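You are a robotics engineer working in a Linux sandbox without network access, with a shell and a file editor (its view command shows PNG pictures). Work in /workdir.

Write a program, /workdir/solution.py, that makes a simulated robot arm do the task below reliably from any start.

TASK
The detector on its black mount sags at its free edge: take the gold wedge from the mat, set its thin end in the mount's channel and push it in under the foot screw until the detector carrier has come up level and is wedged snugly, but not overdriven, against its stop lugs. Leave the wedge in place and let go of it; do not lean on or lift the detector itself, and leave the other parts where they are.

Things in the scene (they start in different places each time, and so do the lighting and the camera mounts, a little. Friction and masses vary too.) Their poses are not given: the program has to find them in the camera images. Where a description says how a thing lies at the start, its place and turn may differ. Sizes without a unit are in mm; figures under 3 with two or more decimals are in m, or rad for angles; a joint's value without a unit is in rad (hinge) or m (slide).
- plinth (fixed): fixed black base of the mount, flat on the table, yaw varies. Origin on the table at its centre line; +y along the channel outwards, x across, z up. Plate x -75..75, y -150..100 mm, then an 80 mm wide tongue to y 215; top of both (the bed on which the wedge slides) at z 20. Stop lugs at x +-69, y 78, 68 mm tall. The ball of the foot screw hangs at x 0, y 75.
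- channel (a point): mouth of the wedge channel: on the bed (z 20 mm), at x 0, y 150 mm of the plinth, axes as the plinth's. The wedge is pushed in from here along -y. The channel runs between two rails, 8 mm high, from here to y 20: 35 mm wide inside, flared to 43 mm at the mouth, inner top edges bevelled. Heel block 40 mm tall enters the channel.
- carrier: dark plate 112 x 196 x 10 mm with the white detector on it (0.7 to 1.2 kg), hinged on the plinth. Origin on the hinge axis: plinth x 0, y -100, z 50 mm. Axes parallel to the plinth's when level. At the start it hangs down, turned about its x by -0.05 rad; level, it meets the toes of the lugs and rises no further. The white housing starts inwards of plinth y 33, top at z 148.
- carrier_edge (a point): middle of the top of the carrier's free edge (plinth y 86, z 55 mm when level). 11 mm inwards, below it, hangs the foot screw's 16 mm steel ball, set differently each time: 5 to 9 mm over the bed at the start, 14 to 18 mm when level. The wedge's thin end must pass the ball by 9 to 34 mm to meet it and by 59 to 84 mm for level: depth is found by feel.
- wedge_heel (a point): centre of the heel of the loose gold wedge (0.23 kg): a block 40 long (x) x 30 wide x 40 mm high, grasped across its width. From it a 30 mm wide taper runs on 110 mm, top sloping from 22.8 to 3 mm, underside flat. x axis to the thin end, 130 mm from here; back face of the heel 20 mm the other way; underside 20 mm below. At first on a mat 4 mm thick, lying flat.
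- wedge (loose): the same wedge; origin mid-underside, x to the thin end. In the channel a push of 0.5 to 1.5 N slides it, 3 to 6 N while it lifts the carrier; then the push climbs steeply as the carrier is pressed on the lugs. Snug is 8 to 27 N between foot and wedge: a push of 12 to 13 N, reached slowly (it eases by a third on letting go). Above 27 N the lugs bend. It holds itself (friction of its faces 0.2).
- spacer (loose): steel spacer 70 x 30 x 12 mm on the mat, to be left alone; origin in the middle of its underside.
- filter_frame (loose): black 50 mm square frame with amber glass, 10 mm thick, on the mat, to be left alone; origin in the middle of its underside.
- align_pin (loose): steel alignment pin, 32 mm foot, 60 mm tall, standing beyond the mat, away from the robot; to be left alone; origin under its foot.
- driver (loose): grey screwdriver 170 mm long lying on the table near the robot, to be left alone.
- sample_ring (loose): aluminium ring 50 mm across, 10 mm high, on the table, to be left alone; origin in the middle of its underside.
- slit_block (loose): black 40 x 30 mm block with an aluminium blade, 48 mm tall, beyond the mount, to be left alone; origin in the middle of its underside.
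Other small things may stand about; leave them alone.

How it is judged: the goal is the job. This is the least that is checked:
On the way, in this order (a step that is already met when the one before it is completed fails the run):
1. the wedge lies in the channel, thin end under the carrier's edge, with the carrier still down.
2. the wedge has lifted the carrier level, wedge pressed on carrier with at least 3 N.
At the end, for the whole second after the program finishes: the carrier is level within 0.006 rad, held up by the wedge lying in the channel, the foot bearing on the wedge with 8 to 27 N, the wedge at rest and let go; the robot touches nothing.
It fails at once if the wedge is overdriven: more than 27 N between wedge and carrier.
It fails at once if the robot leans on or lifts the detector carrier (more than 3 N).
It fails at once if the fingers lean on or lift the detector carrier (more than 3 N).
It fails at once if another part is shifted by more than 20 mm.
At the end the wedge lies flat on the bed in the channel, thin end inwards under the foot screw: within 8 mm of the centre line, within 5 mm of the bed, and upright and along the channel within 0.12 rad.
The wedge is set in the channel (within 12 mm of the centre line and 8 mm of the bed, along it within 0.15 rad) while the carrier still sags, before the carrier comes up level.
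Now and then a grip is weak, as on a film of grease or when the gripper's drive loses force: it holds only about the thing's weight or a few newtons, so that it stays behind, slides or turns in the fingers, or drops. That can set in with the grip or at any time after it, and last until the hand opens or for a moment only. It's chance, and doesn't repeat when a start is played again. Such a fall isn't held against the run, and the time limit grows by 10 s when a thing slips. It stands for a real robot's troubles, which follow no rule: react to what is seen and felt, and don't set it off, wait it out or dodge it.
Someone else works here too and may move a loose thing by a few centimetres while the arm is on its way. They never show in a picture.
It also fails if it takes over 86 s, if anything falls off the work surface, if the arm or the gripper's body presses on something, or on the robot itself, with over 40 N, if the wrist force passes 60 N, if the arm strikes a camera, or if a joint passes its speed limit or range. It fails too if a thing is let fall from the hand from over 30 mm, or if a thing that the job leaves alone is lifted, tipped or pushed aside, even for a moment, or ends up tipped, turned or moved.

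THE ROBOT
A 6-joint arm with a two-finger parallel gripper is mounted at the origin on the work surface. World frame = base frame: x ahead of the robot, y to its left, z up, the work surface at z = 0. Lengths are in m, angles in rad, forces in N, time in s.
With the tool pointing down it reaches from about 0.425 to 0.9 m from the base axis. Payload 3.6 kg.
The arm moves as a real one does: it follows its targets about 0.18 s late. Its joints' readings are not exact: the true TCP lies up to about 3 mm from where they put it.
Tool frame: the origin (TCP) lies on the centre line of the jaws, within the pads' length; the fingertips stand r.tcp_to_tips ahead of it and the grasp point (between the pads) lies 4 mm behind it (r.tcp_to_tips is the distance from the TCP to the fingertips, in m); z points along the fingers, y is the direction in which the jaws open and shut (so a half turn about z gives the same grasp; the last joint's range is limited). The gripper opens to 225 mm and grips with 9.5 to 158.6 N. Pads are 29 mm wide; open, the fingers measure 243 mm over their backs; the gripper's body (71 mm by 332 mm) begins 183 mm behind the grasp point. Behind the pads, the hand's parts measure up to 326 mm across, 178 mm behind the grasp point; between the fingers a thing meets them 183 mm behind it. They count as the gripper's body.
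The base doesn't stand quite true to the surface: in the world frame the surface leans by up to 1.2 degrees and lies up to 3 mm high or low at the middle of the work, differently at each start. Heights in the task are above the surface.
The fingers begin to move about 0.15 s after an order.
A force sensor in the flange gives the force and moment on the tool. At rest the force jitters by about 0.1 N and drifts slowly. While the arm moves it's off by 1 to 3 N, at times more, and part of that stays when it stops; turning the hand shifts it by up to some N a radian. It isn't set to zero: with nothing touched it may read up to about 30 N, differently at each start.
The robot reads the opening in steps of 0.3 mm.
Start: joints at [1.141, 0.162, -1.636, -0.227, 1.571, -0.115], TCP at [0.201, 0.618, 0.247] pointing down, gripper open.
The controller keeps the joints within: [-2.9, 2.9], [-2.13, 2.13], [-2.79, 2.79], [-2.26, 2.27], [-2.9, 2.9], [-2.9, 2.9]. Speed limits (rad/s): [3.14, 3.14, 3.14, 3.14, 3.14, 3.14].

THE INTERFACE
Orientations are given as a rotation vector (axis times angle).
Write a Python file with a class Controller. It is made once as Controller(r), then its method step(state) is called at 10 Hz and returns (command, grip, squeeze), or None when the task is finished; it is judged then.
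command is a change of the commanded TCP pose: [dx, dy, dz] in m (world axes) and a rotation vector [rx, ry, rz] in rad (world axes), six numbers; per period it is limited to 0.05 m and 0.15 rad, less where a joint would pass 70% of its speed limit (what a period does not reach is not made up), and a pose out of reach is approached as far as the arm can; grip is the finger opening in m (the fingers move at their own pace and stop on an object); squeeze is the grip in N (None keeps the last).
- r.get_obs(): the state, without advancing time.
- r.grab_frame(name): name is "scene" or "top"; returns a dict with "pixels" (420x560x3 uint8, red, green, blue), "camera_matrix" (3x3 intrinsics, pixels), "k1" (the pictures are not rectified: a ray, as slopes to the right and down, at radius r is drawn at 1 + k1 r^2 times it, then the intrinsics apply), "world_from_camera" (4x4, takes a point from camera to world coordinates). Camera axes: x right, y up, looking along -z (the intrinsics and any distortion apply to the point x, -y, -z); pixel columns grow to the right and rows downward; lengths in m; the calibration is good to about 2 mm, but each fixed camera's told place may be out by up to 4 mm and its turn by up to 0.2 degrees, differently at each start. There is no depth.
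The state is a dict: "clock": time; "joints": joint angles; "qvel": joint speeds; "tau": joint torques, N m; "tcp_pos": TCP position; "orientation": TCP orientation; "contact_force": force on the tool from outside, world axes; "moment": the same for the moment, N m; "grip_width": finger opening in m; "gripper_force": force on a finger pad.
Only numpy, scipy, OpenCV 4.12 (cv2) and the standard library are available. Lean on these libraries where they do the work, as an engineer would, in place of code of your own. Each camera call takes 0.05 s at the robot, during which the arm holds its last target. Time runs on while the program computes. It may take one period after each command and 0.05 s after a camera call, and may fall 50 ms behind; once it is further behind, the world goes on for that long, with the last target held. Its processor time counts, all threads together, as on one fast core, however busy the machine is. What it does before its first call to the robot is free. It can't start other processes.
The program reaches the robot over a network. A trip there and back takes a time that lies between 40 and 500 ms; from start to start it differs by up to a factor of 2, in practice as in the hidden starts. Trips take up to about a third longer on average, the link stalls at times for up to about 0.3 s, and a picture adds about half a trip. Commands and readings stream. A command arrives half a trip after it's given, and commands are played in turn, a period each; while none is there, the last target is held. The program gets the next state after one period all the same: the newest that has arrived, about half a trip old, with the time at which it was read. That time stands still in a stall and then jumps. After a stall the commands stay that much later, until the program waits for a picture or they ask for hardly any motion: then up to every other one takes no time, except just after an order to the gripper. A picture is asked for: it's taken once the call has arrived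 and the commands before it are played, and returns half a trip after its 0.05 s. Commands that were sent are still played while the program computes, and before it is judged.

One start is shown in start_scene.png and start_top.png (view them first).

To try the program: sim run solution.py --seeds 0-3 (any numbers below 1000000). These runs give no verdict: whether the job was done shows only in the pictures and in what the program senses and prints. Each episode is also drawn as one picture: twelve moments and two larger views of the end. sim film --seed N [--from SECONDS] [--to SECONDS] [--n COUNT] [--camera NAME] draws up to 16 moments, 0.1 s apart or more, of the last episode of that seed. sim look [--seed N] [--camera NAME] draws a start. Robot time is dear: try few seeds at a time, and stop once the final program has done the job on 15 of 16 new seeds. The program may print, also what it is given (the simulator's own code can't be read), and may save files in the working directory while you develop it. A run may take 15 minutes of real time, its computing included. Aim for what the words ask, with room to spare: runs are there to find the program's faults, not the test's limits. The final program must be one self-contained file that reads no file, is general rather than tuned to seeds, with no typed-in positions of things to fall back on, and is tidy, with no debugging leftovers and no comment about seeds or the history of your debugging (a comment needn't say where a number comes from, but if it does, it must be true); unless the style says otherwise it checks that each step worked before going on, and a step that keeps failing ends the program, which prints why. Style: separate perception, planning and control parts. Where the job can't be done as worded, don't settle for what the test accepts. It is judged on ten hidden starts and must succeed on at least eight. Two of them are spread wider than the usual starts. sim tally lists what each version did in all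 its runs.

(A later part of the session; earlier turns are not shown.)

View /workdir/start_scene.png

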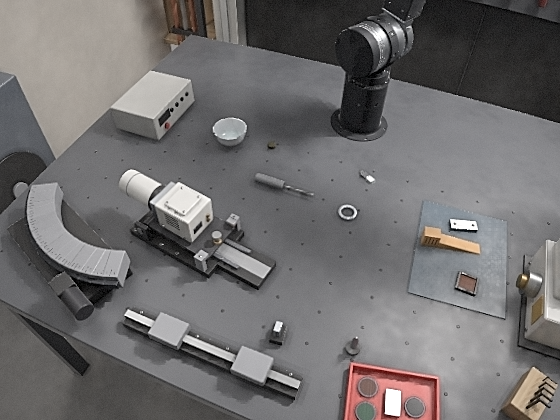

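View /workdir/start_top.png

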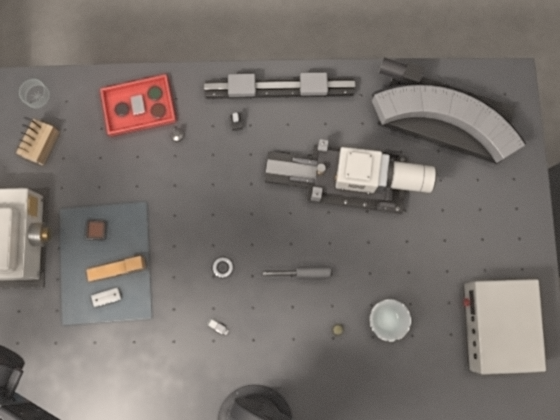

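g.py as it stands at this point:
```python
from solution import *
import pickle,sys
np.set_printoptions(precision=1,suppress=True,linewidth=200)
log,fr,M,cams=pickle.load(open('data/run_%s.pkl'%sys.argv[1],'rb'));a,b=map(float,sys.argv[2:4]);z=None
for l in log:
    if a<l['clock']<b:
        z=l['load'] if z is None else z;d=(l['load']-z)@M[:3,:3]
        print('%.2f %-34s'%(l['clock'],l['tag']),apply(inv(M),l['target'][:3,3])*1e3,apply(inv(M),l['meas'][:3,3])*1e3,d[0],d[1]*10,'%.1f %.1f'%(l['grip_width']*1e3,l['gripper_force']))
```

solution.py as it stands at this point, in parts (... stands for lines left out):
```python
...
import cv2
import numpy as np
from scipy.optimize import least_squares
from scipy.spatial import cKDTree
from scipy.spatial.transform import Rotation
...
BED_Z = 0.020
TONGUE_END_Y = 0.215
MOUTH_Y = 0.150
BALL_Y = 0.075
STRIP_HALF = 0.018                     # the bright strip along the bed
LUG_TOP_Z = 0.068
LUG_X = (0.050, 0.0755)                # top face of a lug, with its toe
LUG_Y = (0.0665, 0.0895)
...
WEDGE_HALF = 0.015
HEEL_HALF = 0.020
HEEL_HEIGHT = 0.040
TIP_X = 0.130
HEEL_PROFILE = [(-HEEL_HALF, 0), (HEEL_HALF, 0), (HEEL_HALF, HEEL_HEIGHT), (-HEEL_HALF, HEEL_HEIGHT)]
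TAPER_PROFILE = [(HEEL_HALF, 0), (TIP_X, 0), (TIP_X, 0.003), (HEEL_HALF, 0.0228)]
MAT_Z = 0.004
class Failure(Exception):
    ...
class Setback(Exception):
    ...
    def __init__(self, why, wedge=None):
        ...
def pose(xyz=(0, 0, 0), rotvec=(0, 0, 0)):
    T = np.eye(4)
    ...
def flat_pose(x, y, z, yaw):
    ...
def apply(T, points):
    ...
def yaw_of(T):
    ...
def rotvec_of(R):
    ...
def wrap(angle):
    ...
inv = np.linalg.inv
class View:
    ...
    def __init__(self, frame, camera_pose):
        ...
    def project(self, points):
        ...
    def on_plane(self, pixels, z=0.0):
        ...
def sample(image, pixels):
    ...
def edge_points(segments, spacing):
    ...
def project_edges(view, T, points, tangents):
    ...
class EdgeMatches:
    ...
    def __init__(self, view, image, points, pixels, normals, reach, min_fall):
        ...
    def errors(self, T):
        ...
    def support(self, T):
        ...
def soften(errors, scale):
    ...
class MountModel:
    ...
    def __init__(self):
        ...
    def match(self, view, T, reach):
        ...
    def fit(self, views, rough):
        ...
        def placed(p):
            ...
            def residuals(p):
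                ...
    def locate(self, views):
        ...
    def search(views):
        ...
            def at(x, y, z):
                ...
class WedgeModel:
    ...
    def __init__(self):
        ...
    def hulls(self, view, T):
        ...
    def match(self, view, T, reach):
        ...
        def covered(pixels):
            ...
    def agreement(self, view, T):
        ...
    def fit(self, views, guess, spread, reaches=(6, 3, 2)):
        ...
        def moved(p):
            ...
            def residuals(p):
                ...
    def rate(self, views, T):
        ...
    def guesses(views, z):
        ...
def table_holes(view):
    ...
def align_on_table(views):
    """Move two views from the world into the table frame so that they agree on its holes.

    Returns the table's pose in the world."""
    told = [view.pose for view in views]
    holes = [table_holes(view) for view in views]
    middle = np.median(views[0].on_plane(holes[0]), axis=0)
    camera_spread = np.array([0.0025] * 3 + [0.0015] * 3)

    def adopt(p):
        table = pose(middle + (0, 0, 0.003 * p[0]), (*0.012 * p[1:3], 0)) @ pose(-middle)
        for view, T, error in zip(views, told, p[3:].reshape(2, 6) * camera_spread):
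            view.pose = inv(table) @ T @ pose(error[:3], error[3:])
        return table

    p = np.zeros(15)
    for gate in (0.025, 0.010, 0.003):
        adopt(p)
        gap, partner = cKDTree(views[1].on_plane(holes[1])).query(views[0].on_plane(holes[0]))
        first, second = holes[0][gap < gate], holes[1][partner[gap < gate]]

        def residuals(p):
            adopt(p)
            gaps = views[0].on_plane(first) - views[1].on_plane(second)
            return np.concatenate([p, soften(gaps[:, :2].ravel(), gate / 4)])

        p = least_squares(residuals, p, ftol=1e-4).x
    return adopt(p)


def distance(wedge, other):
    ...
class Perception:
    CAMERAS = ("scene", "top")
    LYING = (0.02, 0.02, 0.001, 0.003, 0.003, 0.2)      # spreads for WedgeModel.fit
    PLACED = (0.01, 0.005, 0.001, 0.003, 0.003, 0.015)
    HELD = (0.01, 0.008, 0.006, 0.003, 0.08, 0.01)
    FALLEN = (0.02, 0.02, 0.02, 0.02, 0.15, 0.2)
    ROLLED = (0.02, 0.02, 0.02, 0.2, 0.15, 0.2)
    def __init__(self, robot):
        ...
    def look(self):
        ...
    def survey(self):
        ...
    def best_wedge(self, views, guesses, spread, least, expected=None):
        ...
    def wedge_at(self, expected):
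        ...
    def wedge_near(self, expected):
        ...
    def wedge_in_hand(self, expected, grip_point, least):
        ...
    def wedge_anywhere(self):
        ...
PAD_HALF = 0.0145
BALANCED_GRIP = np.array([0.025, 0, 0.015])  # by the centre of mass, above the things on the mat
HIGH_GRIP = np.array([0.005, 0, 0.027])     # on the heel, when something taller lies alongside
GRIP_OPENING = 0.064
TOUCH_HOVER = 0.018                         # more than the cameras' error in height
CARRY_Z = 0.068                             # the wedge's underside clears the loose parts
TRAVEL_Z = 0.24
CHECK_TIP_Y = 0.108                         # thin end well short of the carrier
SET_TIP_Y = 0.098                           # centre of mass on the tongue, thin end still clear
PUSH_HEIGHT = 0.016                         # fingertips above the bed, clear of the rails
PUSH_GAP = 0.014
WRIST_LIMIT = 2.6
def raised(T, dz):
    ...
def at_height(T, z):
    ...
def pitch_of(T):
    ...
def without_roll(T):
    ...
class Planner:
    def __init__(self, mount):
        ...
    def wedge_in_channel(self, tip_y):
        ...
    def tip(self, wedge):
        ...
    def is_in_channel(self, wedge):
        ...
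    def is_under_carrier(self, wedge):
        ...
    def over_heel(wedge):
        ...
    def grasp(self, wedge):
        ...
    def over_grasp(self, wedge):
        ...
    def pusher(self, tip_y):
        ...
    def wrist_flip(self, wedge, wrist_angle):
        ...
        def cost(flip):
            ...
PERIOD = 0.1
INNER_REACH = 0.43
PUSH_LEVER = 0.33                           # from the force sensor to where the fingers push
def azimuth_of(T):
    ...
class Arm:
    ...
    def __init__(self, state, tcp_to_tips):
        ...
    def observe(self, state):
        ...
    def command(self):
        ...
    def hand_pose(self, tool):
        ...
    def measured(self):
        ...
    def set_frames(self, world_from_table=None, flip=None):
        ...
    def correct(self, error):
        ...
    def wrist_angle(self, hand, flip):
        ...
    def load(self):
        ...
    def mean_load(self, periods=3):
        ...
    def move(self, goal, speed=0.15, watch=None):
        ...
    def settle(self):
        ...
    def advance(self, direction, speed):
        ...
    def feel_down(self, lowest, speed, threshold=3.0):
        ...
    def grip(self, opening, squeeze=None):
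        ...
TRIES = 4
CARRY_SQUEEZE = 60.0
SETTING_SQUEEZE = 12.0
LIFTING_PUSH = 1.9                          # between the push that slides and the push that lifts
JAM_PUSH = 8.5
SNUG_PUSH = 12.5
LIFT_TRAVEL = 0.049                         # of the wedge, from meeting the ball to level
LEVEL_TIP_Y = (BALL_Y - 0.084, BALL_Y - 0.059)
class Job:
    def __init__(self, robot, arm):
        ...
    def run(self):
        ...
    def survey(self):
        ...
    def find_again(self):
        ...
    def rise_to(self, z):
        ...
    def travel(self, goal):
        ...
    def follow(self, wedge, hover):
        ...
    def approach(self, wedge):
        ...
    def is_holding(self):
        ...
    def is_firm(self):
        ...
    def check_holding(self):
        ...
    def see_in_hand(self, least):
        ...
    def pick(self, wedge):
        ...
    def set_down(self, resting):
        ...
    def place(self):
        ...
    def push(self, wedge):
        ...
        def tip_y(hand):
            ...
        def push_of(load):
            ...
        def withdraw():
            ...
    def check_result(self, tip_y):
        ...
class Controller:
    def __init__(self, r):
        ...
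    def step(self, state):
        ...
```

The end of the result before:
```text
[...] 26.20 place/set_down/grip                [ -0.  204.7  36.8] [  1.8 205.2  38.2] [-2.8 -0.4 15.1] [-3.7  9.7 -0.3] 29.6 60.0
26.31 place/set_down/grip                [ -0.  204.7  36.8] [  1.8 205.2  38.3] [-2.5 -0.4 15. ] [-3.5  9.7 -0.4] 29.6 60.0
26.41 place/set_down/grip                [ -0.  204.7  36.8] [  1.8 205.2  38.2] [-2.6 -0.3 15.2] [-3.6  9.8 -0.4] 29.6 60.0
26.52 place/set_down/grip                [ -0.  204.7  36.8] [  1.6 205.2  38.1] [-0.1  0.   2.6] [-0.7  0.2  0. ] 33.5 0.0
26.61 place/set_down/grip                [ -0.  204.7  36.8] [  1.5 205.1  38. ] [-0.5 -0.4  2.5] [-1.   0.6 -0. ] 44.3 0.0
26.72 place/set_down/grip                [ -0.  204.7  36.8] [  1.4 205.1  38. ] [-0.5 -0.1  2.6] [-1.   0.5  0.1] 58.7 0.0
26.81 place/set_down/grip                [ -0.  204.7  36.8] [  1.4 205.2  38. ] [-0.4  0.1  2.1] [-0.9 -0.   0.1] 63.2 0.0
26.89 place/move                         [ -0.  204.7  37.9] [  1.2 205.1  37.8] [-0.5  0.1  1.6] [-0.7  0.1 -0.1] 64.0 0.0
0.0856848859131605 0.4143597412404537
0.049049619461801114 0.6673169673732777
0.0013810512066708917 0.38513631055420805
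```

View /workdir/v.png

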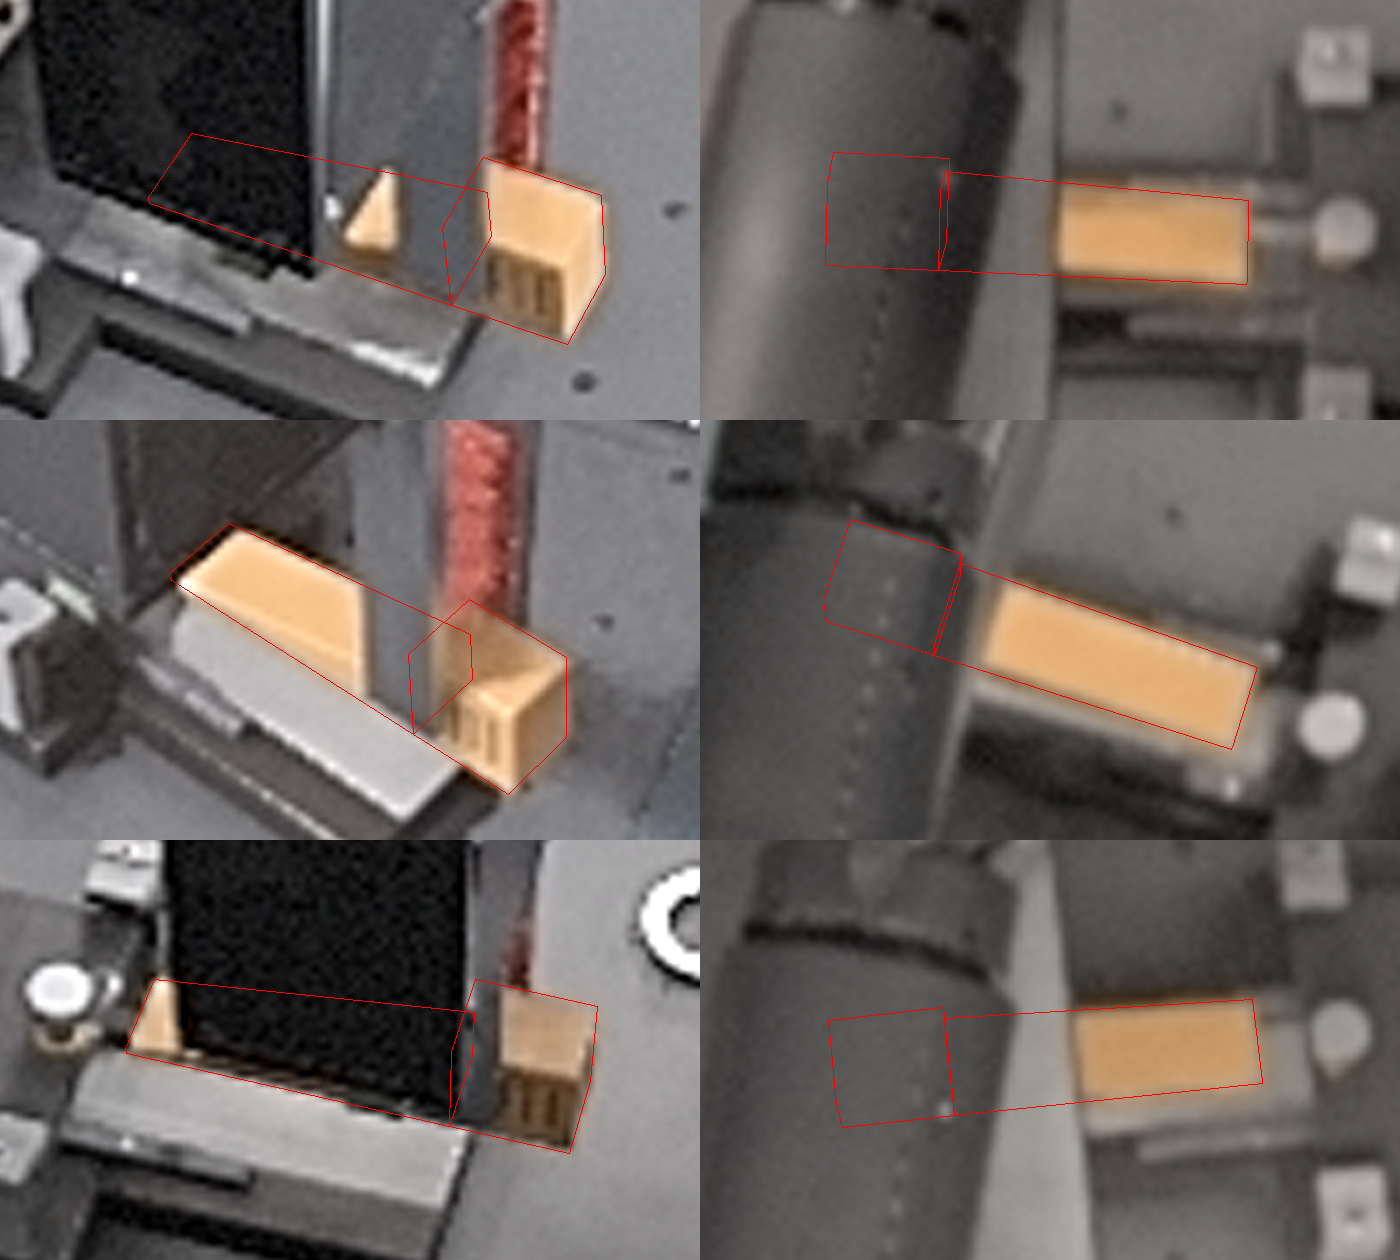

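```bash
cd /workdir; (cat solution.py dev.py; echo "DIST=0.002"; cat fault.py) > d_late.py; sim run d_late.py --seeds 29-32 | grep -v 'printed'; sed -n '/^# ---.* planning/,$p' solution.py
```

```text
seed 29: ran (80.55 s, 2.55 s of it while the program computed)
  peaks (forces smoothed over 0.04 s; joint_speed as a share of its limit): {'wrist_N': 15.95, 'joint_speed': 0.4}
      t0.0 see 1.00 [341.6 362.1   4.4] [-1.000e-03 -3.000e-03 -1.799e+00]
      near: same
      near: same
    setback at 16.5 s: the wedge has slipped out of the fingers
      t17.7 see 0.94 [343.1 356.1   4.3] [-1.00e-03 -2.00e-03 -1.81e+00]
      near: other
    the wedge has moved
      near: same
      t25.4 see 0.81 [ 0.6  1.6 -1.8] [ 0.    -0.016  0.001]
      t29.8 see 0.49 [  7.4  -9.7 -16.5] [ 0.    -0.021 -0.   ]
    setback at 30.5 s: the wedge has slipped out of the fingers
      t33.3 see 0.99 [478.1  38.    2.7] [-0.026 -0.025  2.869]
      near: same
      t45.3 see 0.43 [ 1.6 -1.6 -2.2] [-0.001  0.012  0.005]
      t48.9 see 0.67 [ 3.1  5.2 -1.1] [-0.     0.009 -0.006]
      t57.8 see 0.96 [-0.5  2.3  1.5] [ 0.001  0.001 -0.013]
    pushed with 12.5 N, 52 mm after meeting the ball
      t78.6 see 0.49 [-0.8  1.4  2.1] [ 0.001 -0.001  0.   ]
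    done: the thin end is 84 mm past the ball
      log 416_243
seed 30: ran (80.38 s, 2.6 s of it while the program computed)
  peaks (forces smoothed over 0.04 s; joint_speed as a share of its limit): {'wrist_N': 20.17, 'joint_speed': 0.44}
      t0.0 see 0.95 [519.6 143.1   4.9] [-0.003 -0.     2.136]
      near: same
      near: same
      t25.2 see 0.28 [ 3.7 -1.7 -4.3] [-0.    -0.068  0.014]
    setback at 26.1 s: the wedge has slipped out of the fingers
      t29.1 see 0.94 [615.   48.2   7.2] [-0.146 -0.194 -1.576]
      near: same
      t43.2 see 0.49 [-0.1  0.3  2.1] [ 0.001  0.019 -0.001]
      t45.6 see 0.39 [ 1.1  2.2 -2.1] [-0.     0.002 -0.007]
      t55.3 see 0.64 [-1.   2.   0.6] [ 0.001  0.001 -0.013]
    pushed with 13.5 N, 51 mm after meeting the ball
      t78.3 see 0.49 [-1.3  0.5  1. ] [ 0.    -0.001 -0.005]
    done: the thin end is 63 mm past the ball
      log 628_232
seed 31: ran (53.85 s, 3.63 s of it while the program computed)
  peaks (forces smoothed over 0.04 s; joint_speed as a share of its limit): {'wrist_N': 3.23, 'joint_speed': 0.3}
      t0.0 see 0.96 [359.5 316.    4.6] [-1.000e-03  1.000e-03 -1.616e+00]
      near: same
    setback at 11.1 s: the heel is not felt where it was seen
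      t14.2 see 0.97 [359.3 316.    4.6] [-0.007  0.009 -1.615]
      near: same
    setback at 24.7 s: the heel is not felt where it was seen
      t27.8 see 0.97 [359.4 316.1   4.8] [-0.004  0.009 -1.616]
      near: same
    setback at 38.5 s: the heel is not felt where it was seen
      t41.7 see 0.98 [359.3 316.1   4.7] [-0.006  0.01  -1.614]
      near: same
    setback at 52.4 s: the heel is not felt where it was seen
    stopped: no success in 4 tries
      log 586_211
seed 32: ran (79.48 s, 2.74 s of it while the program computed)
  peaks (forces smoothed over 0.04 s; joint_speed as a share of its limit): {'wrist_N': 34.86, 'joint_speed': 0.42}
      t0.0 see 0.99 [335.7 293.1   5. ] [ 2.000e-03 -1.000e-03 -1.229e+00]
      near: same
      near: same
      t19.2 see 0.73 [ 0.4 -0.  -0.9] [ 0.001  0.001 -0.005]
      t24.1 see 0.29 [-1.5  4.5  9.6] [-0.001 -0.014  0.008]
    setback at 25.1 s: the wedge has slipped out of the fingers
      t28.0 see 0.95 [661.4  84.6   6.5] [-0.168 -0.193 -1.56 ]
      near: same
      t42.4 see 0.58 [-0.3 -0.7  2. ] [ 0.     0.024 -0.003]
      t45.0 see 0.50 [ 0.2 -0.4 -0.3] [-0.    -0.002 -0.006]
      t54.5 see 0.58 [-0.6  3.3  0.5] [ 0.001  0.    -0.013]
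    pushed with 13.0 N, 52 mm after meeting the ball
      t77.3 see 0.47 [-3.2  0.9  0.9] [-0.    -0.001  0.   ]
    done: the thin end is 79 mm past the ball
      log 627_191
seed 29 drawn, picture: /workdir/pics/film_48_29.png
seed 30 drawn, picture: /workdir/pics/film_48_30.png
seed 31 drawn, picture: /workdir/pics/film_48_31.png
seed 32 drawn, picture: /workdir/pics/film_48_32.png
4 run
# -------------------------------------------------------------------- planning

# A hand pose has its origin between the fingertips, z up along the fingers and x across the
# jaws' travel. Holding the wedge, its x points to the thin end.
PAD_HALF = 0.0145
BALANCED_GRIP = np.array([0.025, 0, 0.015])  # by the centre of mass, above the things on the mat
HIGH_GRIP = np.array([0.005, 0, 0.027])     # on the heel, when something taller lies alongside
GRIP_OPENING = 0.064
TOUCH_HOVER = 0.018                         # more than the cameras' error in height
CARRY_Z = 0.068                             # the wedge's underside clears the loose parts
TRAVEL_Z = 0.24
CHECK_TIP_Y = 0.108                         # thin end well short of the carrier
SET_TIP_Y = 0.098                           # centre of mass on the tongue, thin end still clear
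PUSH_HEIGHT = 0.016                         # fingertips above the bed, clear of the rails
PUSH_GAP = 0.014
WRIST_LIMIT = 2.6


def raised(T, dz):
    return pose((0, 0, dz)) @ T


def at_height(T, z):
    return raised(T, z - T[2, 3])


def pitch_of(T):
    return -np.arcsin(np.clip(T[2, 0], -1, 1))


def without_roll(T):
    """The pose with the jaws' travel level, and upright too if it nearly is."""
    pitch = pitch_of(T) if abs(pitch_of(T)) > 0.04 else 0.0
    return flat_pose(*T[:3, 3], yaw_of(T)) @ pose(rotvec=(0, pitch, 0))


class Planner:
    def __init__(self, mount):
        self.mount = mount
        self.grip_point = BALANCED_GRIP

    def wedge_in_channel(self, tip_y):
        return self.mount @ flat_pose(0, tip_y + TIP_X, BED_Z, -np.pi / 2)

    def tip(self, wedge):
        """The thin end in the plinth's frame."""
        return apply(inv(self.mount) @ wedge, (TIP_X, 0, 0))

    def is_in_channel(self, wedge):
        tip, heel = self.tip(wedge), apply(inv(self.mount), wedge[:3, 3])
        return (abs(tip[0]) < 0.005 and abs(heel[0]) < 0.008 and tip[1] < min(heel[1], MOUTH_Y - 0.025)
                and max(abs(tip[2] - BED_Z), abs(heel[2] - BED_Z)) < 0.005)

    def is_under_carrier(self, wedge):
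        x, y, _ = self.tip(wedge)
        return abs(x) < LUG_X[1] + WEDGE_HALF and y < LUG_Y[1]

    @staticmethod
    def over_heel(wedge):
        return wedge @ pose((0, 0, HEEL_HEIGHT + TOUCH_HOVER))

    def grasp(self, wedge):
        return wedge @ pose(self.grip_point)

    def over_grasp(self, wedge):
        return raised(self.grasp(wedge), HEEL_HEIGHT + 0.012 - self.grip_point[2])

    def pusher(self, tip_y):
        """The shut fingers against the back of the heel, with the thin end at tip_y."""
        return self.wedge_in_channel(tip_y) @ pose((-HEEL_HALF - PAD_HALF, 0, PUSH_HEIGHT))

    def wrist_flip(self, wedge, wrist_angle):
        """Of the two ways round for the tool (0 or pi), the one that turns least within the wrist's range."""
        ends = (self.grasp(wedge), self.grasp(self.wedge_in_channel(SET_TIP_Y)))

        def cost(flip):
            start, end = (wrist_angle(hand, flip) for hand in ends)
            return abs(end - start) + 100 * max(max(abs(start), abs(end)) - WRIST_LIMIT, 0) + 0.1 * abs(start)

        return min((0.0, np.pi), key=cost)


# --------------------------------------------------------------------- control

PERIOD = 0.1
INNER_REACH = 0.43
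PUSH_LEVER = 0.33                           # from the force sensor to where the fingers push


def azimuth_of(T):
    return np.arctan2(T[1, 3], T[0, 3])


class Arm:
    """Motions are generators that set the targets for one period at a time."""

    def __init__(self, state, tcp_to_tips):
        self.state = state
        self.fresh = True
        self.sent = pose(state["tcp_pos"], state["orientation"])
        self.tool_from_hand = pose((0, 0, tcp_to_tips), (np.pi, 0, 0))
        self.world_from_table = np.eye(4)
        self.flip = 0.0                # half turn between the hand pose and the tool
        self.target = self.measured()
        self.opening = state["grip_width"]
        self.squeeze = 20.0

    def observe(self, state):
        self.fresh = state["clock"] > self.state["clock"]
        self.state = state

    def command(self):
        tool = self.world_from_table @ self.target @ flat_pose(0, 0, 0, self.flip) @ inv(self.tool_from_hand)
        change = np.concatenate([tool[:3, 3] - self.sent[:3, 3], rotvec_of(tool[:3, :3] @ self.sent[:3, :3].T)])
        self.sent = tool
        return change, self.opening, self.squeeze

    def hand_pose(self, tool):
        return inv(self.world_from_table) @ tool @ self.tool_from_hand @ flat_pose(0, 0, 0, -self.flip)

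    def measured(self):
        return self.hand_pose(pose(self.state["tcp_pos"], self.state["orientation"]))

    def set_frames(self, world_from_table=None, flip=None):
        """Change what hand poses refer to, without moving."""
        if world_from_table is not None:
            self.world_from_table = world_from_table
        if flip is not None:
            self.flip = flip
        self.target = self.hand_pose(self.sent)

    def correct(self, error):
        """The hand is found to be this far from where the arm's readings put it."""
        self.set_frames(self.world_from_table @ pose(-np.asarray(error)))

    def wrist_angle(self, hand, flip):
        """The last joint's angle at a hand pose, nearly."""
        now = self.measured()
        turn = yaw_of(hand) + flip - yaw_of(now) - self.flip
        return wrap(self.state["joints"][5] + azimuth_of(hand) - azimuth_of(now) - turn)

    def load(self):
        """Force and moment on the tool in table axes, with the sensor's offset."""
        return np.array([self.state["contact_force"], self.state["moment"]]) @ self.world_from_table[:3, :3]

    def mean_load(self, periods=3):
        loads = []
        for _ in range(periods):
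            yield
            loads.append(self.load())
        return np.mean(loads, axis=0)

    def move(self, goal, speed=0.15, watch=None):
        """A smooth move, straight unless that comes too near the base, turning as the wrist allows."""
        start = self.target
        turn = (self.wrist_angle(start, self.flip) - self.wrist_angle(goal, self.flip)
                + azimuth_of(goal) - azimuth_of(start))
        tilt = rotvec_of((flat_pose(0, 0, 0, turn) @ start)[:3, :3].T @ goal[:3, :3])
        shift = goal[:3, 3] - start[:3, 3]
        duration = 0.3 + 1.5 * max(np.linalg.norm(shift) / speed, abs(turn) / 1.35, np.linalg.norm(tilt) / 0.5)
        nearest = min(np.hypot(*start[:2, 3]), np.hypot(*goal[:2, 3]), INNER_REACH)
        for u in np.linspace(0, 1, round(duration / PERIOD) + 1)[1:]:
            u = u * u * (3 - 2 * u)
            self.target = flat_pose(0, 0, 0, u * turn) @ start @ pose(rotvec=u * tilt)
            self.target[:3, 3] = start[:3, 3] + u * shift
            self.target[:2, 3] *= max(1.0, nearest / np.hypot(*self.target[:2, 3]))
            yield
            if watch:
                watch()

    def settle(self):
        """Wait for the arm to come to rest on its target; make up once for what it fell short."""
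        goal = self.target
        for _ in range(2):
            for _ in range(25):
                yield
                error = np.linalg.norm(self.measured()[:3, 3] - goal[:3, 3])
                if error < 0.002 and np.abs(self.state["qvel"]).max() < 0.012:
                    break
            if error < 0.004:
                return
            self.sent = pose(self.state["tcp_pos"], self.state["orientation"])
            self.set_frames()
            yield from self.move(goal, 0.05)
        raise Failure("the arm does not reach its target")

    def advance(self, direction, speed):
        """One period of a move by feel; it waits while no new readings come."""
        if self.fresh:
            self.target = pose(direction * speed * PERIOD) @ self.target
        yield

    def feel_down(self, lowest, speed, threshold=3.0):
        """Go down until something holds the hand up (True) or to the lowest height (False)."""
        free = (yield from self.mean_load(2))[0, 2]
        while self.target[2, 3] > lowest:
            yield from self.advance(np.array([0, 0, -1.0]), min(speed, (self.target[2, 3] - lowest) / PERIOD + 1e-4))
            if self.load()[0, 2] - free > threshold:
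                # The target runs ahead of the hand: take most of that lead back.
                self.target = at_height(self.target, max(self.target[2, 3], self.measured()[2, 3] - 0.0015))
            elif self.target[2, 3] > lowest:
                continue
            yield from self.mean_load(3)
            if (yield from self.mean_load(2))[0, 2] - free > threshold:
                return True
        return False

    def grip(self, opening, squeeze=None):
        """Order an opening and wait until the fingers reach it or press on something."""
        self.opening = opening
        self.squeeze = squeeze or self.squeeze
        for _ in range(18):
            yield
            width, force = self.state["grip_width"], self.state["gripper_force"]
            if abs(width - opening) < 0.003 or (opening < width and force > 0.8 * self.squeeze):
                break
        yield


# ------------------------------------------------------------------------- job

TRIES = 4
CARRY_SQUEEZE = 60.0
SETTING_SQUEEZE = 12.0
LIFTING_PUSH = 1.9                          # between the push that slides and the push that lifts
JAM_PUSH = 8.5
SNUG_PUSH = 12.5
LIFT_TRAVEL = 0.049                         # of the wedge, from meeting the ball to level
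LEVEL_TIP_Y = (BALL_Y - 0.084, BALL_Y - 0.059)


class Job:
    def __init__(self, robot, arm):
        self.arm = arm
        self.eyes = Perception(robot)
        self.plan = None
        self.height_known = False
        self.seen_afresh = False       # just found in clear view, so the hand may hide it now

    def run(self):
        wedge = self.survey()
        for _ in range(TRIES):
            try:
                if wedge is None:
                    wedge = yield from self.find_again()
                if not self.plan.is_in_channel(wedge):
                    wedge = yield from self.approach(wedge)
                    yield from self.pick(wedge)
                    wedge = yield from self.place()
                tip_y = yield from self.push(wedge)
                yield from self.check_result(tip_y)
                return
            except Setback as setback:
                print(f"setback at {self.arm.state['clock']:.1f} s: {setback}")
                wedge, self.seen_afresh = setback.wedge, False
        raise Failure(f"no success in {TRIES} tries")

    def survey(self):
        for _ in range(TRIES):
            mount, wedge = self.eyes.survey()
            if mount is not None and wedge is not None:
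                self.plan = Planner(mount)
                self.arm.set_frames(self.eyes.world_from_table)
                return without_roll(wedge)
        raise Failure(f"the {'mount' if mount is None else 'wedge'} is not seen")

    def find_again(self):
        """Take the hand out of both cameras' way and look for the wedge."""
        arm = self.arm
        yield from arm.move(raised(arm.target, 0.03))
        clear = flat_pose(*arm.target[:2, 3], TRAVEL_Z, yaw_of(arm.target))
        yield from arm.move(clear, 0.4)
        yield from arm.move(flat_pose(0, 0, 0, 0.3) @ clear, 0.4)
        yield from arm.settle()
        wedge = self.eyes.wedge_anywhere()
        if wedge is None:
            raise Setback("the wedge is not seen")
        if abs(wedge[2, 1]) > 0.5 or wedge[2, 2] < 0.5:
            raise Failure("the wedge has rolled off its underside and cannot be gripped across its width")
        self.seen_afresh = True
        return without_roll(wedge)

    def rise_to(self, z):
        if self.arm.target[2, 3] < z - 0.001:
            yield from self.arm.move(at_height(self.arm.target, z), 0.06)

    def travel(self, goal):
        """To a pose from above."""
        arm = self.arm
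        yield from self.rise_to(goal[2, 3])
        if arm.target[2, 3] > goal[2, 3] + 0.001:
            yield from arm.move(at_height(goal, arm.target[2, 3]), 0.5)
        yield from arm.move(goal, 0.35)

    def follow(self, wedge, hover):
        """Wait at hover(wedge) until the wedge is seen there, following it if it was moved."""
        for _ in range(TRIES):
            yield from self.arm.settle()
            seen = self.eyes.wedge_near(wedge)
            if seen is wedge or (seen is None and self.seen_afresh):
                return wedge
            if seen is None:
                raise Setback("the wedge is not seen under the hand")
            print("the wedge has moved")
            wedge = without_roll(seen)
            yield from self.arm.move(hover(wedge))
        raise Setback("the wedge does not stay in one place")

    def approach(self, wedge):
        """Bring the open hand over the wedge. The first time, learn the true height by touching the heel."""
        arm, plan = self.arm, self.plan
        if plan.is_under_carrier(wedge):
            raise Failure("the wedge lies under the carrier but not in the channel")
        arm.set_frames(flip=plan.wrist_flip(wedge, arm.wrist_angle))
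        if not self.height_known:
            arm.opening = 0.0
            yield from self.travel(plan.over_heel(wedge))
            wedge = yield from self.follow(wedge, plan.over_heel)
            top = plan.over_heel(wedge)[2, 3] - TOUCH_HOVER
            if not (yield from arm.feel_down(top - 0.014, 0.006)):
                raise Setback("the heel is not felt where it was seen")
            arm.correct((0, 0, top - arm.measured()[2, 3]))
            self.height_known = True
        yield from self.rise_to(plan.over_grasp(wedge)[2, 3])
        arm.opening = GRIP_OPENING
        yield from self.travel(plan.over_grasp(wedge))
        return (yield from self.follow(wedge, plan.over_grasp))

    def is_holding(self):
        return abs(self.arm.state["grip_width"] - 2 * WEDGE_HALF) < 0.003

    def is_firm(self):
        return self.arm.state["gripper_force"] > 0.5 * CARRY_SQUEEZE

    def check_holding(self):
        if not self.is_holding():
            raise Setback("the wedge has slipped out of the fingers")

    def see_in_hand(self, least):
        """The wedge's pose relative to the hand: as seen, or as gripped if the view rates below least."""
        yield from self.arm.settle()
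        self.check_holding()
        hand, grip_point = self.arm.target, self.plan.grip_point
        seen = self.eyes.wedge_in_hand(hand @ pose(-grip_point), grip_point, least)
        yield
        self.check_holding()
        return pose(-grip_point) if seen is None else inv(hand) @ seen

    def pick(self, wedge):
        """Grip the wedge, lift it and check that it sits as gripped."""
        arm, plan = self.arm, self.plan
        grasp = plan.grasp(wedge)
        yield from arm.grip(GRIP_OPENING)
        yield from arm.move(raised(grasp, 0.012), 0.06)
        if (yield from arm.feel_down(grasp[2, 3], 0.01, 4.0)):
            plan.grip_point = HIGH_GRIP
            raise Setback("the fingers came down on something", wedge)
        yield from arm.grip(0.0, CARRY_SQUEEZE)
        holding = self.is_holding()
        if not holding or not self.is_firm():
            yield from arm.grip(GRIP_OPENING)
            raise Setback("no firm grip across the wedge", wedge if holding else None)
        try:
            yield from arm.move(at_height(grasp, CARRY_Z + plan.grip_point[2]), 0.1, self.check_holding)
            held = yield from self.see_in_hand(0.4)
        except Setback as setback:
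            raise Setback(str(setback), wedge) from None
        slipped = abs(pitch_of(held)) > 0.09 or apply(held, plan.grip_point)[2] < -0.006
        if slipped or not self.is_firm():
            yield from self.set_down(grasp)
            raise Setback("the grip does not hold the wedge", wedge)

    def set_down(self, resting):
        """Lower the wedge by feel to where the hand has this pose, and let go."""
        arm = self.arm
        if arm.target[2, 3] > resting[2, 3] + 0.025:
            yield from arm.feel_down(resting[2, 3] + 0.015, 0.02)
        yield from arm.feel_down(resting[2, 3] - 0.005, 0.005)
        if arm.measured()[2, 3] > resting[2, 3] + 0.005:
            # One end has met the ground early: let the wedge turn flat between the fingers.
            arm.squeeze = SETTING_SQUEEZE
            yield from arm.feel_down(resting[2, 3], 0.008)
        yield from arm.grip(GRIP_OPENING)

    def place(self):
        """Carry the wedge over the channel, centre it by sight and set it in; returns its pose."""
        arm, plan = self.arm, self.plan
        over = at_height(plan.wedge_in_channel(CHECK_TIP_Y), CARRY_Z)
        yield from arm.move(plan.grasp(over), 0.2, self.check_holding)
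        held = yield from self.see_in_hand(0.25)
        # The jaws centre the wedge, so what it seems to be off to the side is the arm's error.
        aside = apply(held, plan.grip_point)[1]
        arm.correct(arm.target[:3, 1] * aside)
        centre = apply(held, plan.grip_point) - (0, aside, 0)
        held = pose(centre, rotvec_of(without_roll(held)[:3, :3])) @ pose(-plan.grip_point)

        goal = plan.wedge_in_channel(SET_TIP_Y)
        resting = goal @ inv(held)
        yield from arm.move(raised(resting, 0.03), 0.1, self.check_holding)
        yield from arm.move(raised(resting, 0.011), 0.04, self.check_holding)
        yield from arm.settle()
        yield from self.set_down(resting)
        yield from arm.move(at_height(arm.target, BED_Z + HEEL_HEIGHT + 0.015), 0.08)
        yield from arm.move(at_height(plan.pusher(SET_TIP_Y + PUSH_GAP), arm.target[2, 3]))
        arm.opening = 0.0
        yield from arm.settle()
        wedge = self.eyes.wedge_at(goal)
        if wedge is None or not plan.is_in_channel(wedge):
            raise Setback("the wedge is not seen in the channel")
        return wedge

    def push(self, wedge):
        """Push the heel with the shut fingers until the wedge is snug; returns the thin end's y."""
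        arm, plan = self.arm, self.plan
        start_y = plan.tip(wedge)[1]
        start = plan.pusher(start_y + PUSH_GAP)
        inward, across = start[:3, 0], start[:3, 1]
        arm.opening = 0.0
        if arm.target[2, 3] > CARRY_Z + HEEL_HEIGHT:
            arm.set_frames(flip=plan.wrist_flip(wedge, arm.wrist_angle))
            yield from self.travel(raised(start, HEEL_HEIGHT))
        yield from arm.move(start, 0.08)
        yield from arm.settle()
        zero = yield from arm.mean_load()

        def tip_y(hand):
            return start_y + PUSH_GAP - (hand[:3, 3] - start[:3, 3]) @ inward

        def push_of(load):
            # The moment is far steadier than the force while the arm moves.
            return (load - zero)[1] @ across / PUSH_LEVER

        def withdraw():
            yield from arm.move(pose(-0.015 * inward) @ arm.target, 0.03)
            yield from arm.settle()

        # Briskly while level is surely some way off. Meeting the ball tells how far that is.
        brisk_until, last_free, lifting = LEVEL_TIP_Y[1] + 0.012, start_y, []
        while tip_y(arm.target) > brisk_until:
            yield from arm.advance(inward, 0.015)
            force = push_of(arm.load())
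            if force > JAM_PUSH:
                yield from withdraw()
                raise Setback("the wedge jams before the carrier is level")
            if force > LIFTING_PUSH:
                lifting.append(force)
            elif len(lifting) < 3:
                last_free, lifting = tip_y(arm.measured()), []
            if len(lifting) == 3 and start_y > BALL_Y:
                brisk_until = last_free - LIFT_TRAVEL + 0.006

        # Slowly until the push climbs, then at a crawl up to the snug push.
        climbing = min(np.median(lifting) + 1.5, 7.0) if lifting else 7.0
        force = 0.0
        while force < SNUG_PUSH - 0.7:
            while (force := push_of(arm.load())) < SNUG_PUSH - 0.7:
                if tip_y(arm.target) < LEVEL_TIP_Y[0] - 0.015:
                    yield from withdraw()
                    raise Failure("the wedge is all the way in, but the push does not climb")
                yield from arm.advance(inward, 0.002 if force < climbing else 0.001 if force < 9 else 0.0005)
            yield from arm.mean_load(4)
            force = push_of((yield from arm.mean_load()))
        end_y = tip_y(arm.measured())
        print(f"pushed with {force:.1f} N, {1000 * (last_free - end_y):.0f} mm after meeting the ball")
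        yield from withdraw()
        return end_y

    def check_result(self, tip_y):
        """With the hand away, the wedge must lie in the channel at a depth that levels the carrier."""
        arm, plan = self.arm, self.plan
        yield from arm.move(raised(plan.pusher(tip_y + 0.13), 0.1), 0.25)
        yield from arm.settle()
        wedge = self.eyes.wedge_at(plan.wedge_in_channel(tip_y))
        if wedge is None or not plan.is_in_channel(wedge):
            raise Failure("after the push the wedge is not seen in the channel")
        tip_y = plan.tip(wedge)[1]
        if tip_y > LEVEL_TIP_Y[1] + 0.003:
            raise Failure("the wedge went tight too early for the carrier to be level")
        print(f"done: the thin end is {1000 * (BALL_Y - tip_y):.0f} mm past the ball")


class Controller:
    def __init__(self, r):
        self.arm = Arm(r.get_obs(), r.tcp_to_tips)
        self.steps = Job(r, self.arm).run()

    def step(self, state):
        self.arm.observe(state)
        try:
            next(self.steps)
        except StopIteration:
            return None
        except Failure as failure:
            print(f"stopped: {failure}")
            return None
        return self.arm.command()
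```

```bash
cd /workdir; python3 g.py 586_211 9.2 11.4 | cut -c1-170; cat > z.py <<'E'
from solution import *
import pickle,glob
np.set_printoptions(precision=1,suppress=True,linewidth=200)
D=[]
for fn in sorted(glob.glob('data/run_*.pkl')):
    log,fr,M,cams=pickle.load(open(fn,'rb'))
    vs=[View(f,f['world_from_camera']) for t,c,f in fr[:2]];W=align_on_table(vs)
    s=[l for l in log if 'approach/feel' in l['tag']]
    if not s: continue
    l=s[-1];zw=apply(W,(*l['meas'][:2,3],0))[2]
    d=(l['meas'][2,3]-.045)*1e3
    print(fn[9:-4],'dz %.1f'%d,'table z seen %.1f'%(zw*1e3),'mid %.1f'%(apply(W,(.55,0,0))[2]*1e3),'tilt',np.degrees(W[:2,2]),'at',l['meas'][:2,3]*1e3);D.append((d,zw*1e3,apply(W,(.55,0,0))[2]*1e3))
D=np.array(D);print(D.mean(0),D.std(0));np.set_printoptions(precision=2);print(np.corrcoef(D.T))
E
python3 z.py
```

View /workdir/pics/film_48_31.png

```text
9.27 approach/feel_down/advance         [-232.4  524.8   37.4] [-232.2  525.    40.4] [0. 0. 0.] [0. 0. 0.] 0.6 0.0
9.38 approach/feel_down/advance         [-232.4  524.8   36.8] [-232.2  525.    40.1] [-0.1 -0.2 -0.1] [-0.   0.1 -0. ] 0.6 0.0
9.48 approach/feel_down/advance         [-232.4  524.8   36.2] [-232.1  525.    39.6] [ 0.1 -0.2  0.2] [ 0.   0.1 -0.1] 0.6 0.0
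9.58 approach/feel_down/advance         [-232.4  524.8   35.6] [-232.1  525.    39. ] [-0.3 -0.   0. ] [-0.1  0.2 -0. ] 0.6 0.0
9.68 approach/feel_down/advance         [-232.4  524.8   35. ] [-232.2  524.9   38.4] [-0.4  0.1 -0.2] [-0.1  0.  -0.1] 0.6 0.0
9.78 approach/feel_down/advance         [-232.4  524.8   34.4] [-232.2  525.    37.9] [-0.4 -0.2 -0.4] [0.2 0.1 0. ] 0.6 0.0
9.88 approach/feel_down/advance         [-232.4  524.8   33.8] [-232.2  525.    37.3] [ 0.2 -0.1 -0.4] [-0.  -0.  -0.1] 0.6 0.0
9.95 approach/feel_down/advance         [-232.4  524.8   33.2] [-232.2  525.    36.8] [-0.2 -0.2 -0.3] [ 0.3  0.  -0.2] 0.6 0.0
10.07 approach/feel_down/advance         [-232.4  524.8   32.6] [-232.2  525.    36.1] [-0.3 -0.2 -0.1] [ 0.   0.  -0.2] 0.6 0.0
10.17 approach/feel_down/advance         [-232.4  524.8   32. ] [-232.2  525.    35.5] [-0.3  0.1  0.1] [ 0.1  0.2 -0.1] 0.6 0.0
10.28 approach/feel_down/advance         [-232.4  524.8   31.4] [-232.2  525.    34.8] [-0.2  0.1  0.1] [0.1 0.2 0. ] 0.6 0.0
10.35 approach/feel_down/advance         [-232.4  524.8   30.8] [-232.2  525.    34.4] [-0.6  0.1  0.1] [ 0.1  0.1 -0.1] 0.6 0.0
10.47 approach/feel_down/advance         [-232.4  524.8   30.5] [-232.2  525.    33.7] [-0.4  0.1 -0.1] [ 0.2 -0.  -0. ] 0.6 0.0
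10.58 approach/feel_down/mean_load       [-232.4  524.8   30.5] [-232.1  525.    33. ] [-0.2 -0.3 -0. ] [ 0.1  0.1 -0.1] 0.6 0.0
10.68 approach/feel_down/mean_load       [-232.4  524.8   30.5] [-232.2  525.    32.5] [-0.3 -0.2 -0.4] [-0.1  0.2 -0. ] 0.6 0.0
10.78 approach/feel_down/mean_load       [-232.4  524.8   30.5] [-232.2  525.    31.9] [-0.   0.2  0. ] [ 0.2  0.2 -0.2] 0.6 0.0
10.83 approach/feel_down/mean_load       [-232.4  524.8   30.5] [-232.2  525.    31.6] [-0.  -0.1 -0. ] [-0.1  0.1 -0.1] 0.6 0.0
10.97 approach/feel_down/mean_load       [-232.4  524.8   30.5] [-232.2  525.    31.2] [-0.2  0.2 -0.2] [ 0.1 -0.1  0. ] 0.6 0.0
11.07 find_again/move                    [-232.4  524.8   32.8] [-232.2  525.    31.1] [-0.1 -0.1 -0.1] [ 0.   0.2 -0. ] 0.6 0.0
11.18 find_again/move                    [-232.4  524.8   38.3] [-232.1  525.    31.1] [-0.4 -0.2  0. ] [ 0.1 -0.   0. ] 0.6 0.0
11.27 find_again/move                    [-232.4  524.8   45.5] [-232.1  525.    31.1] [-0.5 -0.3  0.1] [ 0.1  0.2 -0. ] 0.6 0.0
11.36 find_again/move                    [-232.4  524.8   52.8] [-232.2  525.    31.1] [-0.1 -0.  -0.1] [-0.1 -0.  -0. ] 0.6 0.0
416_243 dz -4.8 table z seen -5.9 mid 1.5 tilt [-0.   1.1] at [343.  363.4]
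445_171 dz 4.6 table z seen -2.3 mid -4.6 tilt [ 0.6 -0.1] at [438.6 413.7]
460_225 dz -5.7 table z seen 1.3 mid 3.4 tilt [-0.9  0.6] at [604.1 290.9]
467_261 dz -3.1 table z seen 5.0 mid 3.1 tilt [ 0.  -0.8] at [613.3 144.1]
470_313 dz -4.6 table z seen 6.5 mid 1.0 tilt [-0.3 -1. ] at [567.1 329.3]
486_224 dz -0.7 table z seen 1.5 mid 1.1 tilt [-0.6 -0.1] at [552.2 201.8]
499_164 dz 0.2 table z seen -2.6 mid -3.2 tilt [0.3 0. ] at [402.6 167.7]
510_155 dz -9.1 table z seen 0.6 mid 2.7 tilt [-0.3  0.3] at [437.3 277.6]
515_311 dz -7.0 table z seen 0.8 mid 3.4 tilt [-1.2 -0.3] at [372.3 241.2]
526_108 dz 1.2 table z seen -1.8 mid -4.1 tilt [ 0.4 -0.3] at [527.5 365.5]
526_254 dz -7.6 table z seen 1.6 mid 4.6 tilt [-0.7  0.7] at [586.1 277.7]
528_236 dz -3.9 table z seen -0.9 mid -1.1 tilt [0.7 0.2] at [435.9 272.3]
532_155 dz -3.0 table z seen -3.0 mid -0.6 tilt [0.9 0.3] at [618.  231.3]
537_210 dz -6.8 table z seen 4.2 mid 5.8 tilt [-0.4  0.5] at [595.3 196.4]
548_228 dz 3.0 table z seen -4.7 mid -4.8 tilt [0.5 0. ] at [509.8 399.5]
554_241 dz -10.2 table z seen 9.2 mid 10.1 tilt [-0.9 -0.2] at [448.4 190.1]
570_48 dz -4.1 table z seen 5.1 mid -0.2 tilt [-0.2 -1. ] at [305.7 378.7]
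576_196 dz 6.6 table z seen -3.9 mid -6.9 tilt [ 0.6 -0.4] at [398.5 202.3]
580_159 dz -1.6 table z seen 5.0 mid 1.8 tilt [-0.5 -0.9] at [387.6 299.7]
586_211 dz -13.3 table z seen 13.5 mid 14.5 tilt [-1.1 -0.5] at [359.5 316.3]
602_227 dz -2.6 table z seen -5.2 mid -4.1 tilt [0.2 0.2] at [586.6 274.3]
605_242 dz -0.1 table z seen -2.8 mid -1.2 tilt [0.1 0.4] at [383.  324.7]
606_169 dz -9.2 table z seen 9.7 mid 7.2 tilt [-0.6 -0.6] at [483.2 318.8]
606_180 dz -1.2 table z seen 3.7 mid 0.5 tilt [-0.2 -1. ] at [475.3 206. ]
617_119 dz -0.7 table z seen 2.2 mid 1.7 tilt [-0.8 -0.7] at [478.6 119.1]
617_251 dz -1.6 table z seen 4.6 mid 1.8 tilt [-0.7 -0.8] at [506.3 243. ]
627_191 dz -6.2 table z seen 3.4 mid 5.2 tilt [-0.5 -0. ] at [338.8 295. ]
628_232 dz -9.8 table z seen 3.9 mid 5.8 tilt [-0.7  0.6] at [521.9 143.7]
629_257 dz -0.3 table z seen -2.0 mid -2.4 tilt [0.9 0.4] at [417.1 238. ]
636_107 dz 7.6 table z seen -8.7 mid -11.7 tilt [ 0.9 -0.1] at [392.5 310.3]
637_164 dz -9.2 table z seen 4.5 mid 5.7 tilt [-0.5  0.3] at [501.2 147.9]
652_125 dz -3.3 table z seen -2.8 mid -2.3 tilt [0.6 0.3] at [415.  402.2]
662_197 dz -1.0 table z seen 3.3 mid -1.6 tilt [ 0. -1.] at [390.2 265.6]
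[-3.3  1.3  1. ] [4.8 4.8 5. ]
[[ 1.   -0.7  -0.91]
 [-0.7   1.    0.84]
 [-0.91  0.84  1.  ]]
```

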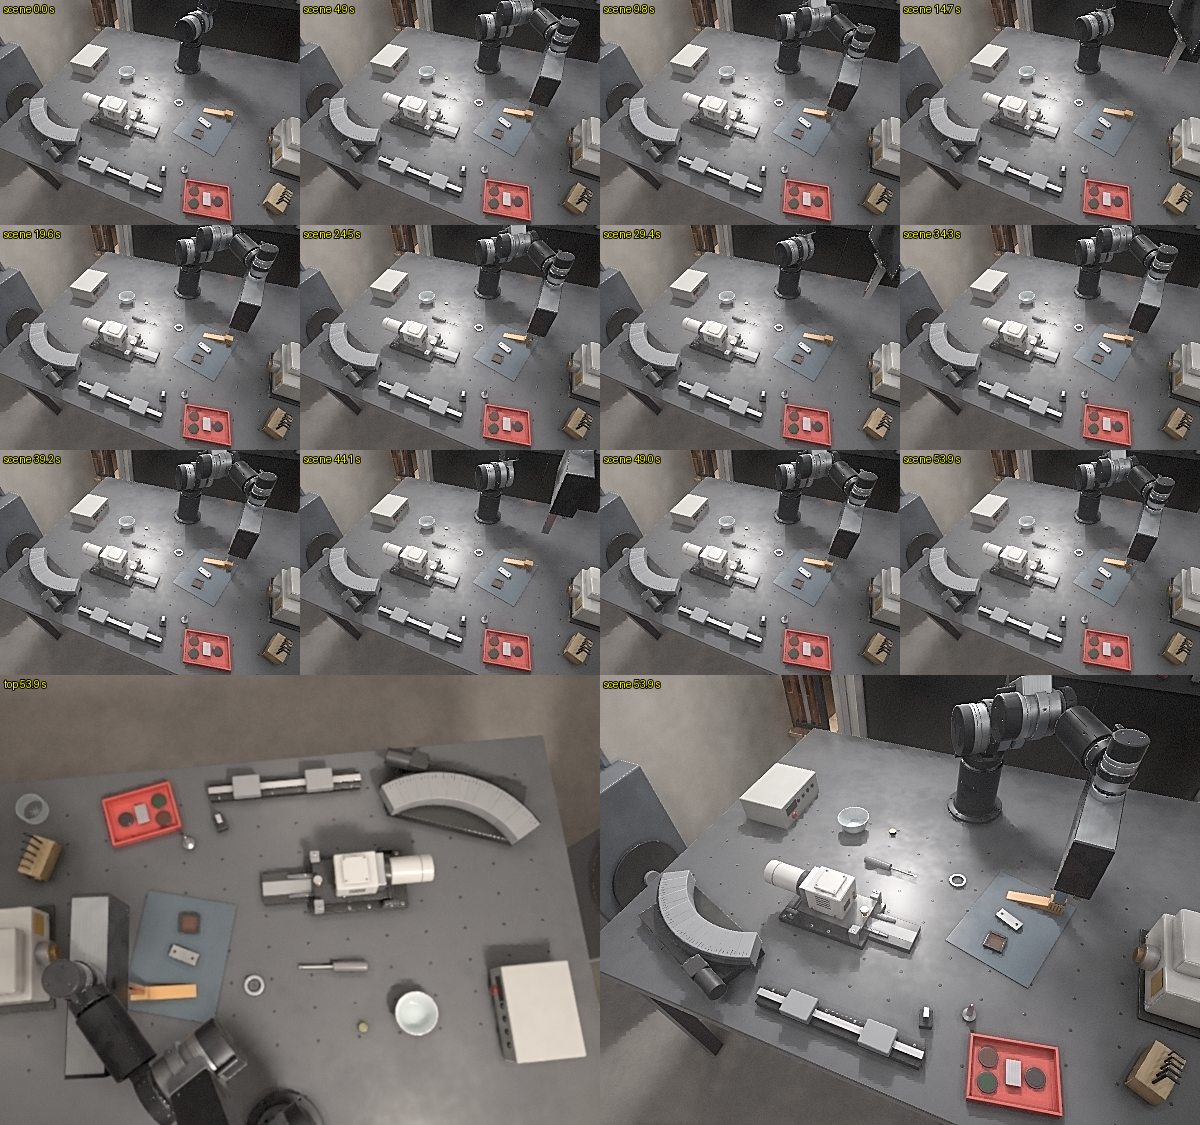

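```bash
cd /workdir; cat > z2.py <<'E'
import solution,pickle,glob,inspect
from solution import *
np.set_printoptions(precision=2,suppress=True,linewidth=200)
src=inspect.getsource(align_on_table);data=[]
for fn in sorted(glob.glob('data/run_*.pkl')):
    log,fr,M,cams=pickle.load(open(fn,'rb'));s=[l for l in log if 'approach/feel' in l['tag']]
    if s and '586_211' not in fn: data.append((fr[:2],s[-1]['tcp_pos']-(0,0,.008+.044)))
    elif s: odd=(fr[:2],s[-1]['tcp_pos']-(0,0,.008+.044))
def ev(src):
    ns=dict(vars(solution));exec(src,ns);E=[];A=[]
    for fr,p in data+[odd]:
        W=ns['align_on_table']([View(f,f['world_from_camera']) for t,c,f in fr]);E.append(apply(inv(W),p)[2]*1e3);A.append((*-W[:2,2],*p))
    E=np.array(E);print('mean %.1f sd %.1f range %.1f %.1f | 31: <%.1f'%(E[:-1].mean(),E[:-1].std(),E[:-1].min(),E[:-1].max(),E[-1]));return np.array(A)[:-1]
A=ev(src)
y=A[:,4]-A[:,0]*A[:,2]-A[:,1]*A[:,3];X=np.c_[-A[:,:2],np.ones(len(A))];c=np.linalg.lstsq(X,y,rcond=None)[0];print('pivot',c,(y-X@c).std()*1e3)
vs=[View(f,f['world_from_camera']) for t,c,f in data[0][0]];print(np.median(vs[0].on_plane(table_holes(vs[0])),0),[v.on_plane(v.centre[None]) for v in vs])
new=src.replace("np.median(views[0].on_plane(holes[0]), axis=0)","np.mean([view.on_plane(view.centre[None])[0] for view in views], axis=0)")
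for sg in('0.003','0.002','0.0012'): ev(new.replace("0.003 * p[0]",sg+" * p[0]"))
E
python3 z2.py
```

```text
mean -1.9 sd 4.5 range -9.2 8.6 | 31: <-12.3
pivot [ 0.51 -0.07 -0.  ] 1.8103616393329065
[-0.21  0.12  0.  ] [array([[ 0.47, -0.12,  0.  ]]), array([[ 0.54, -0.05,  0.  ]])]
mean -1.9 sd 1.8 range -5.2 1.7 | 31: <-1.5
mean -1.8 sd 1.7 range -4.7 1.0 | 31: <-0.3
mean -1.7 sd 1.7 range -4.9 1.0 | 31: <0.4
```

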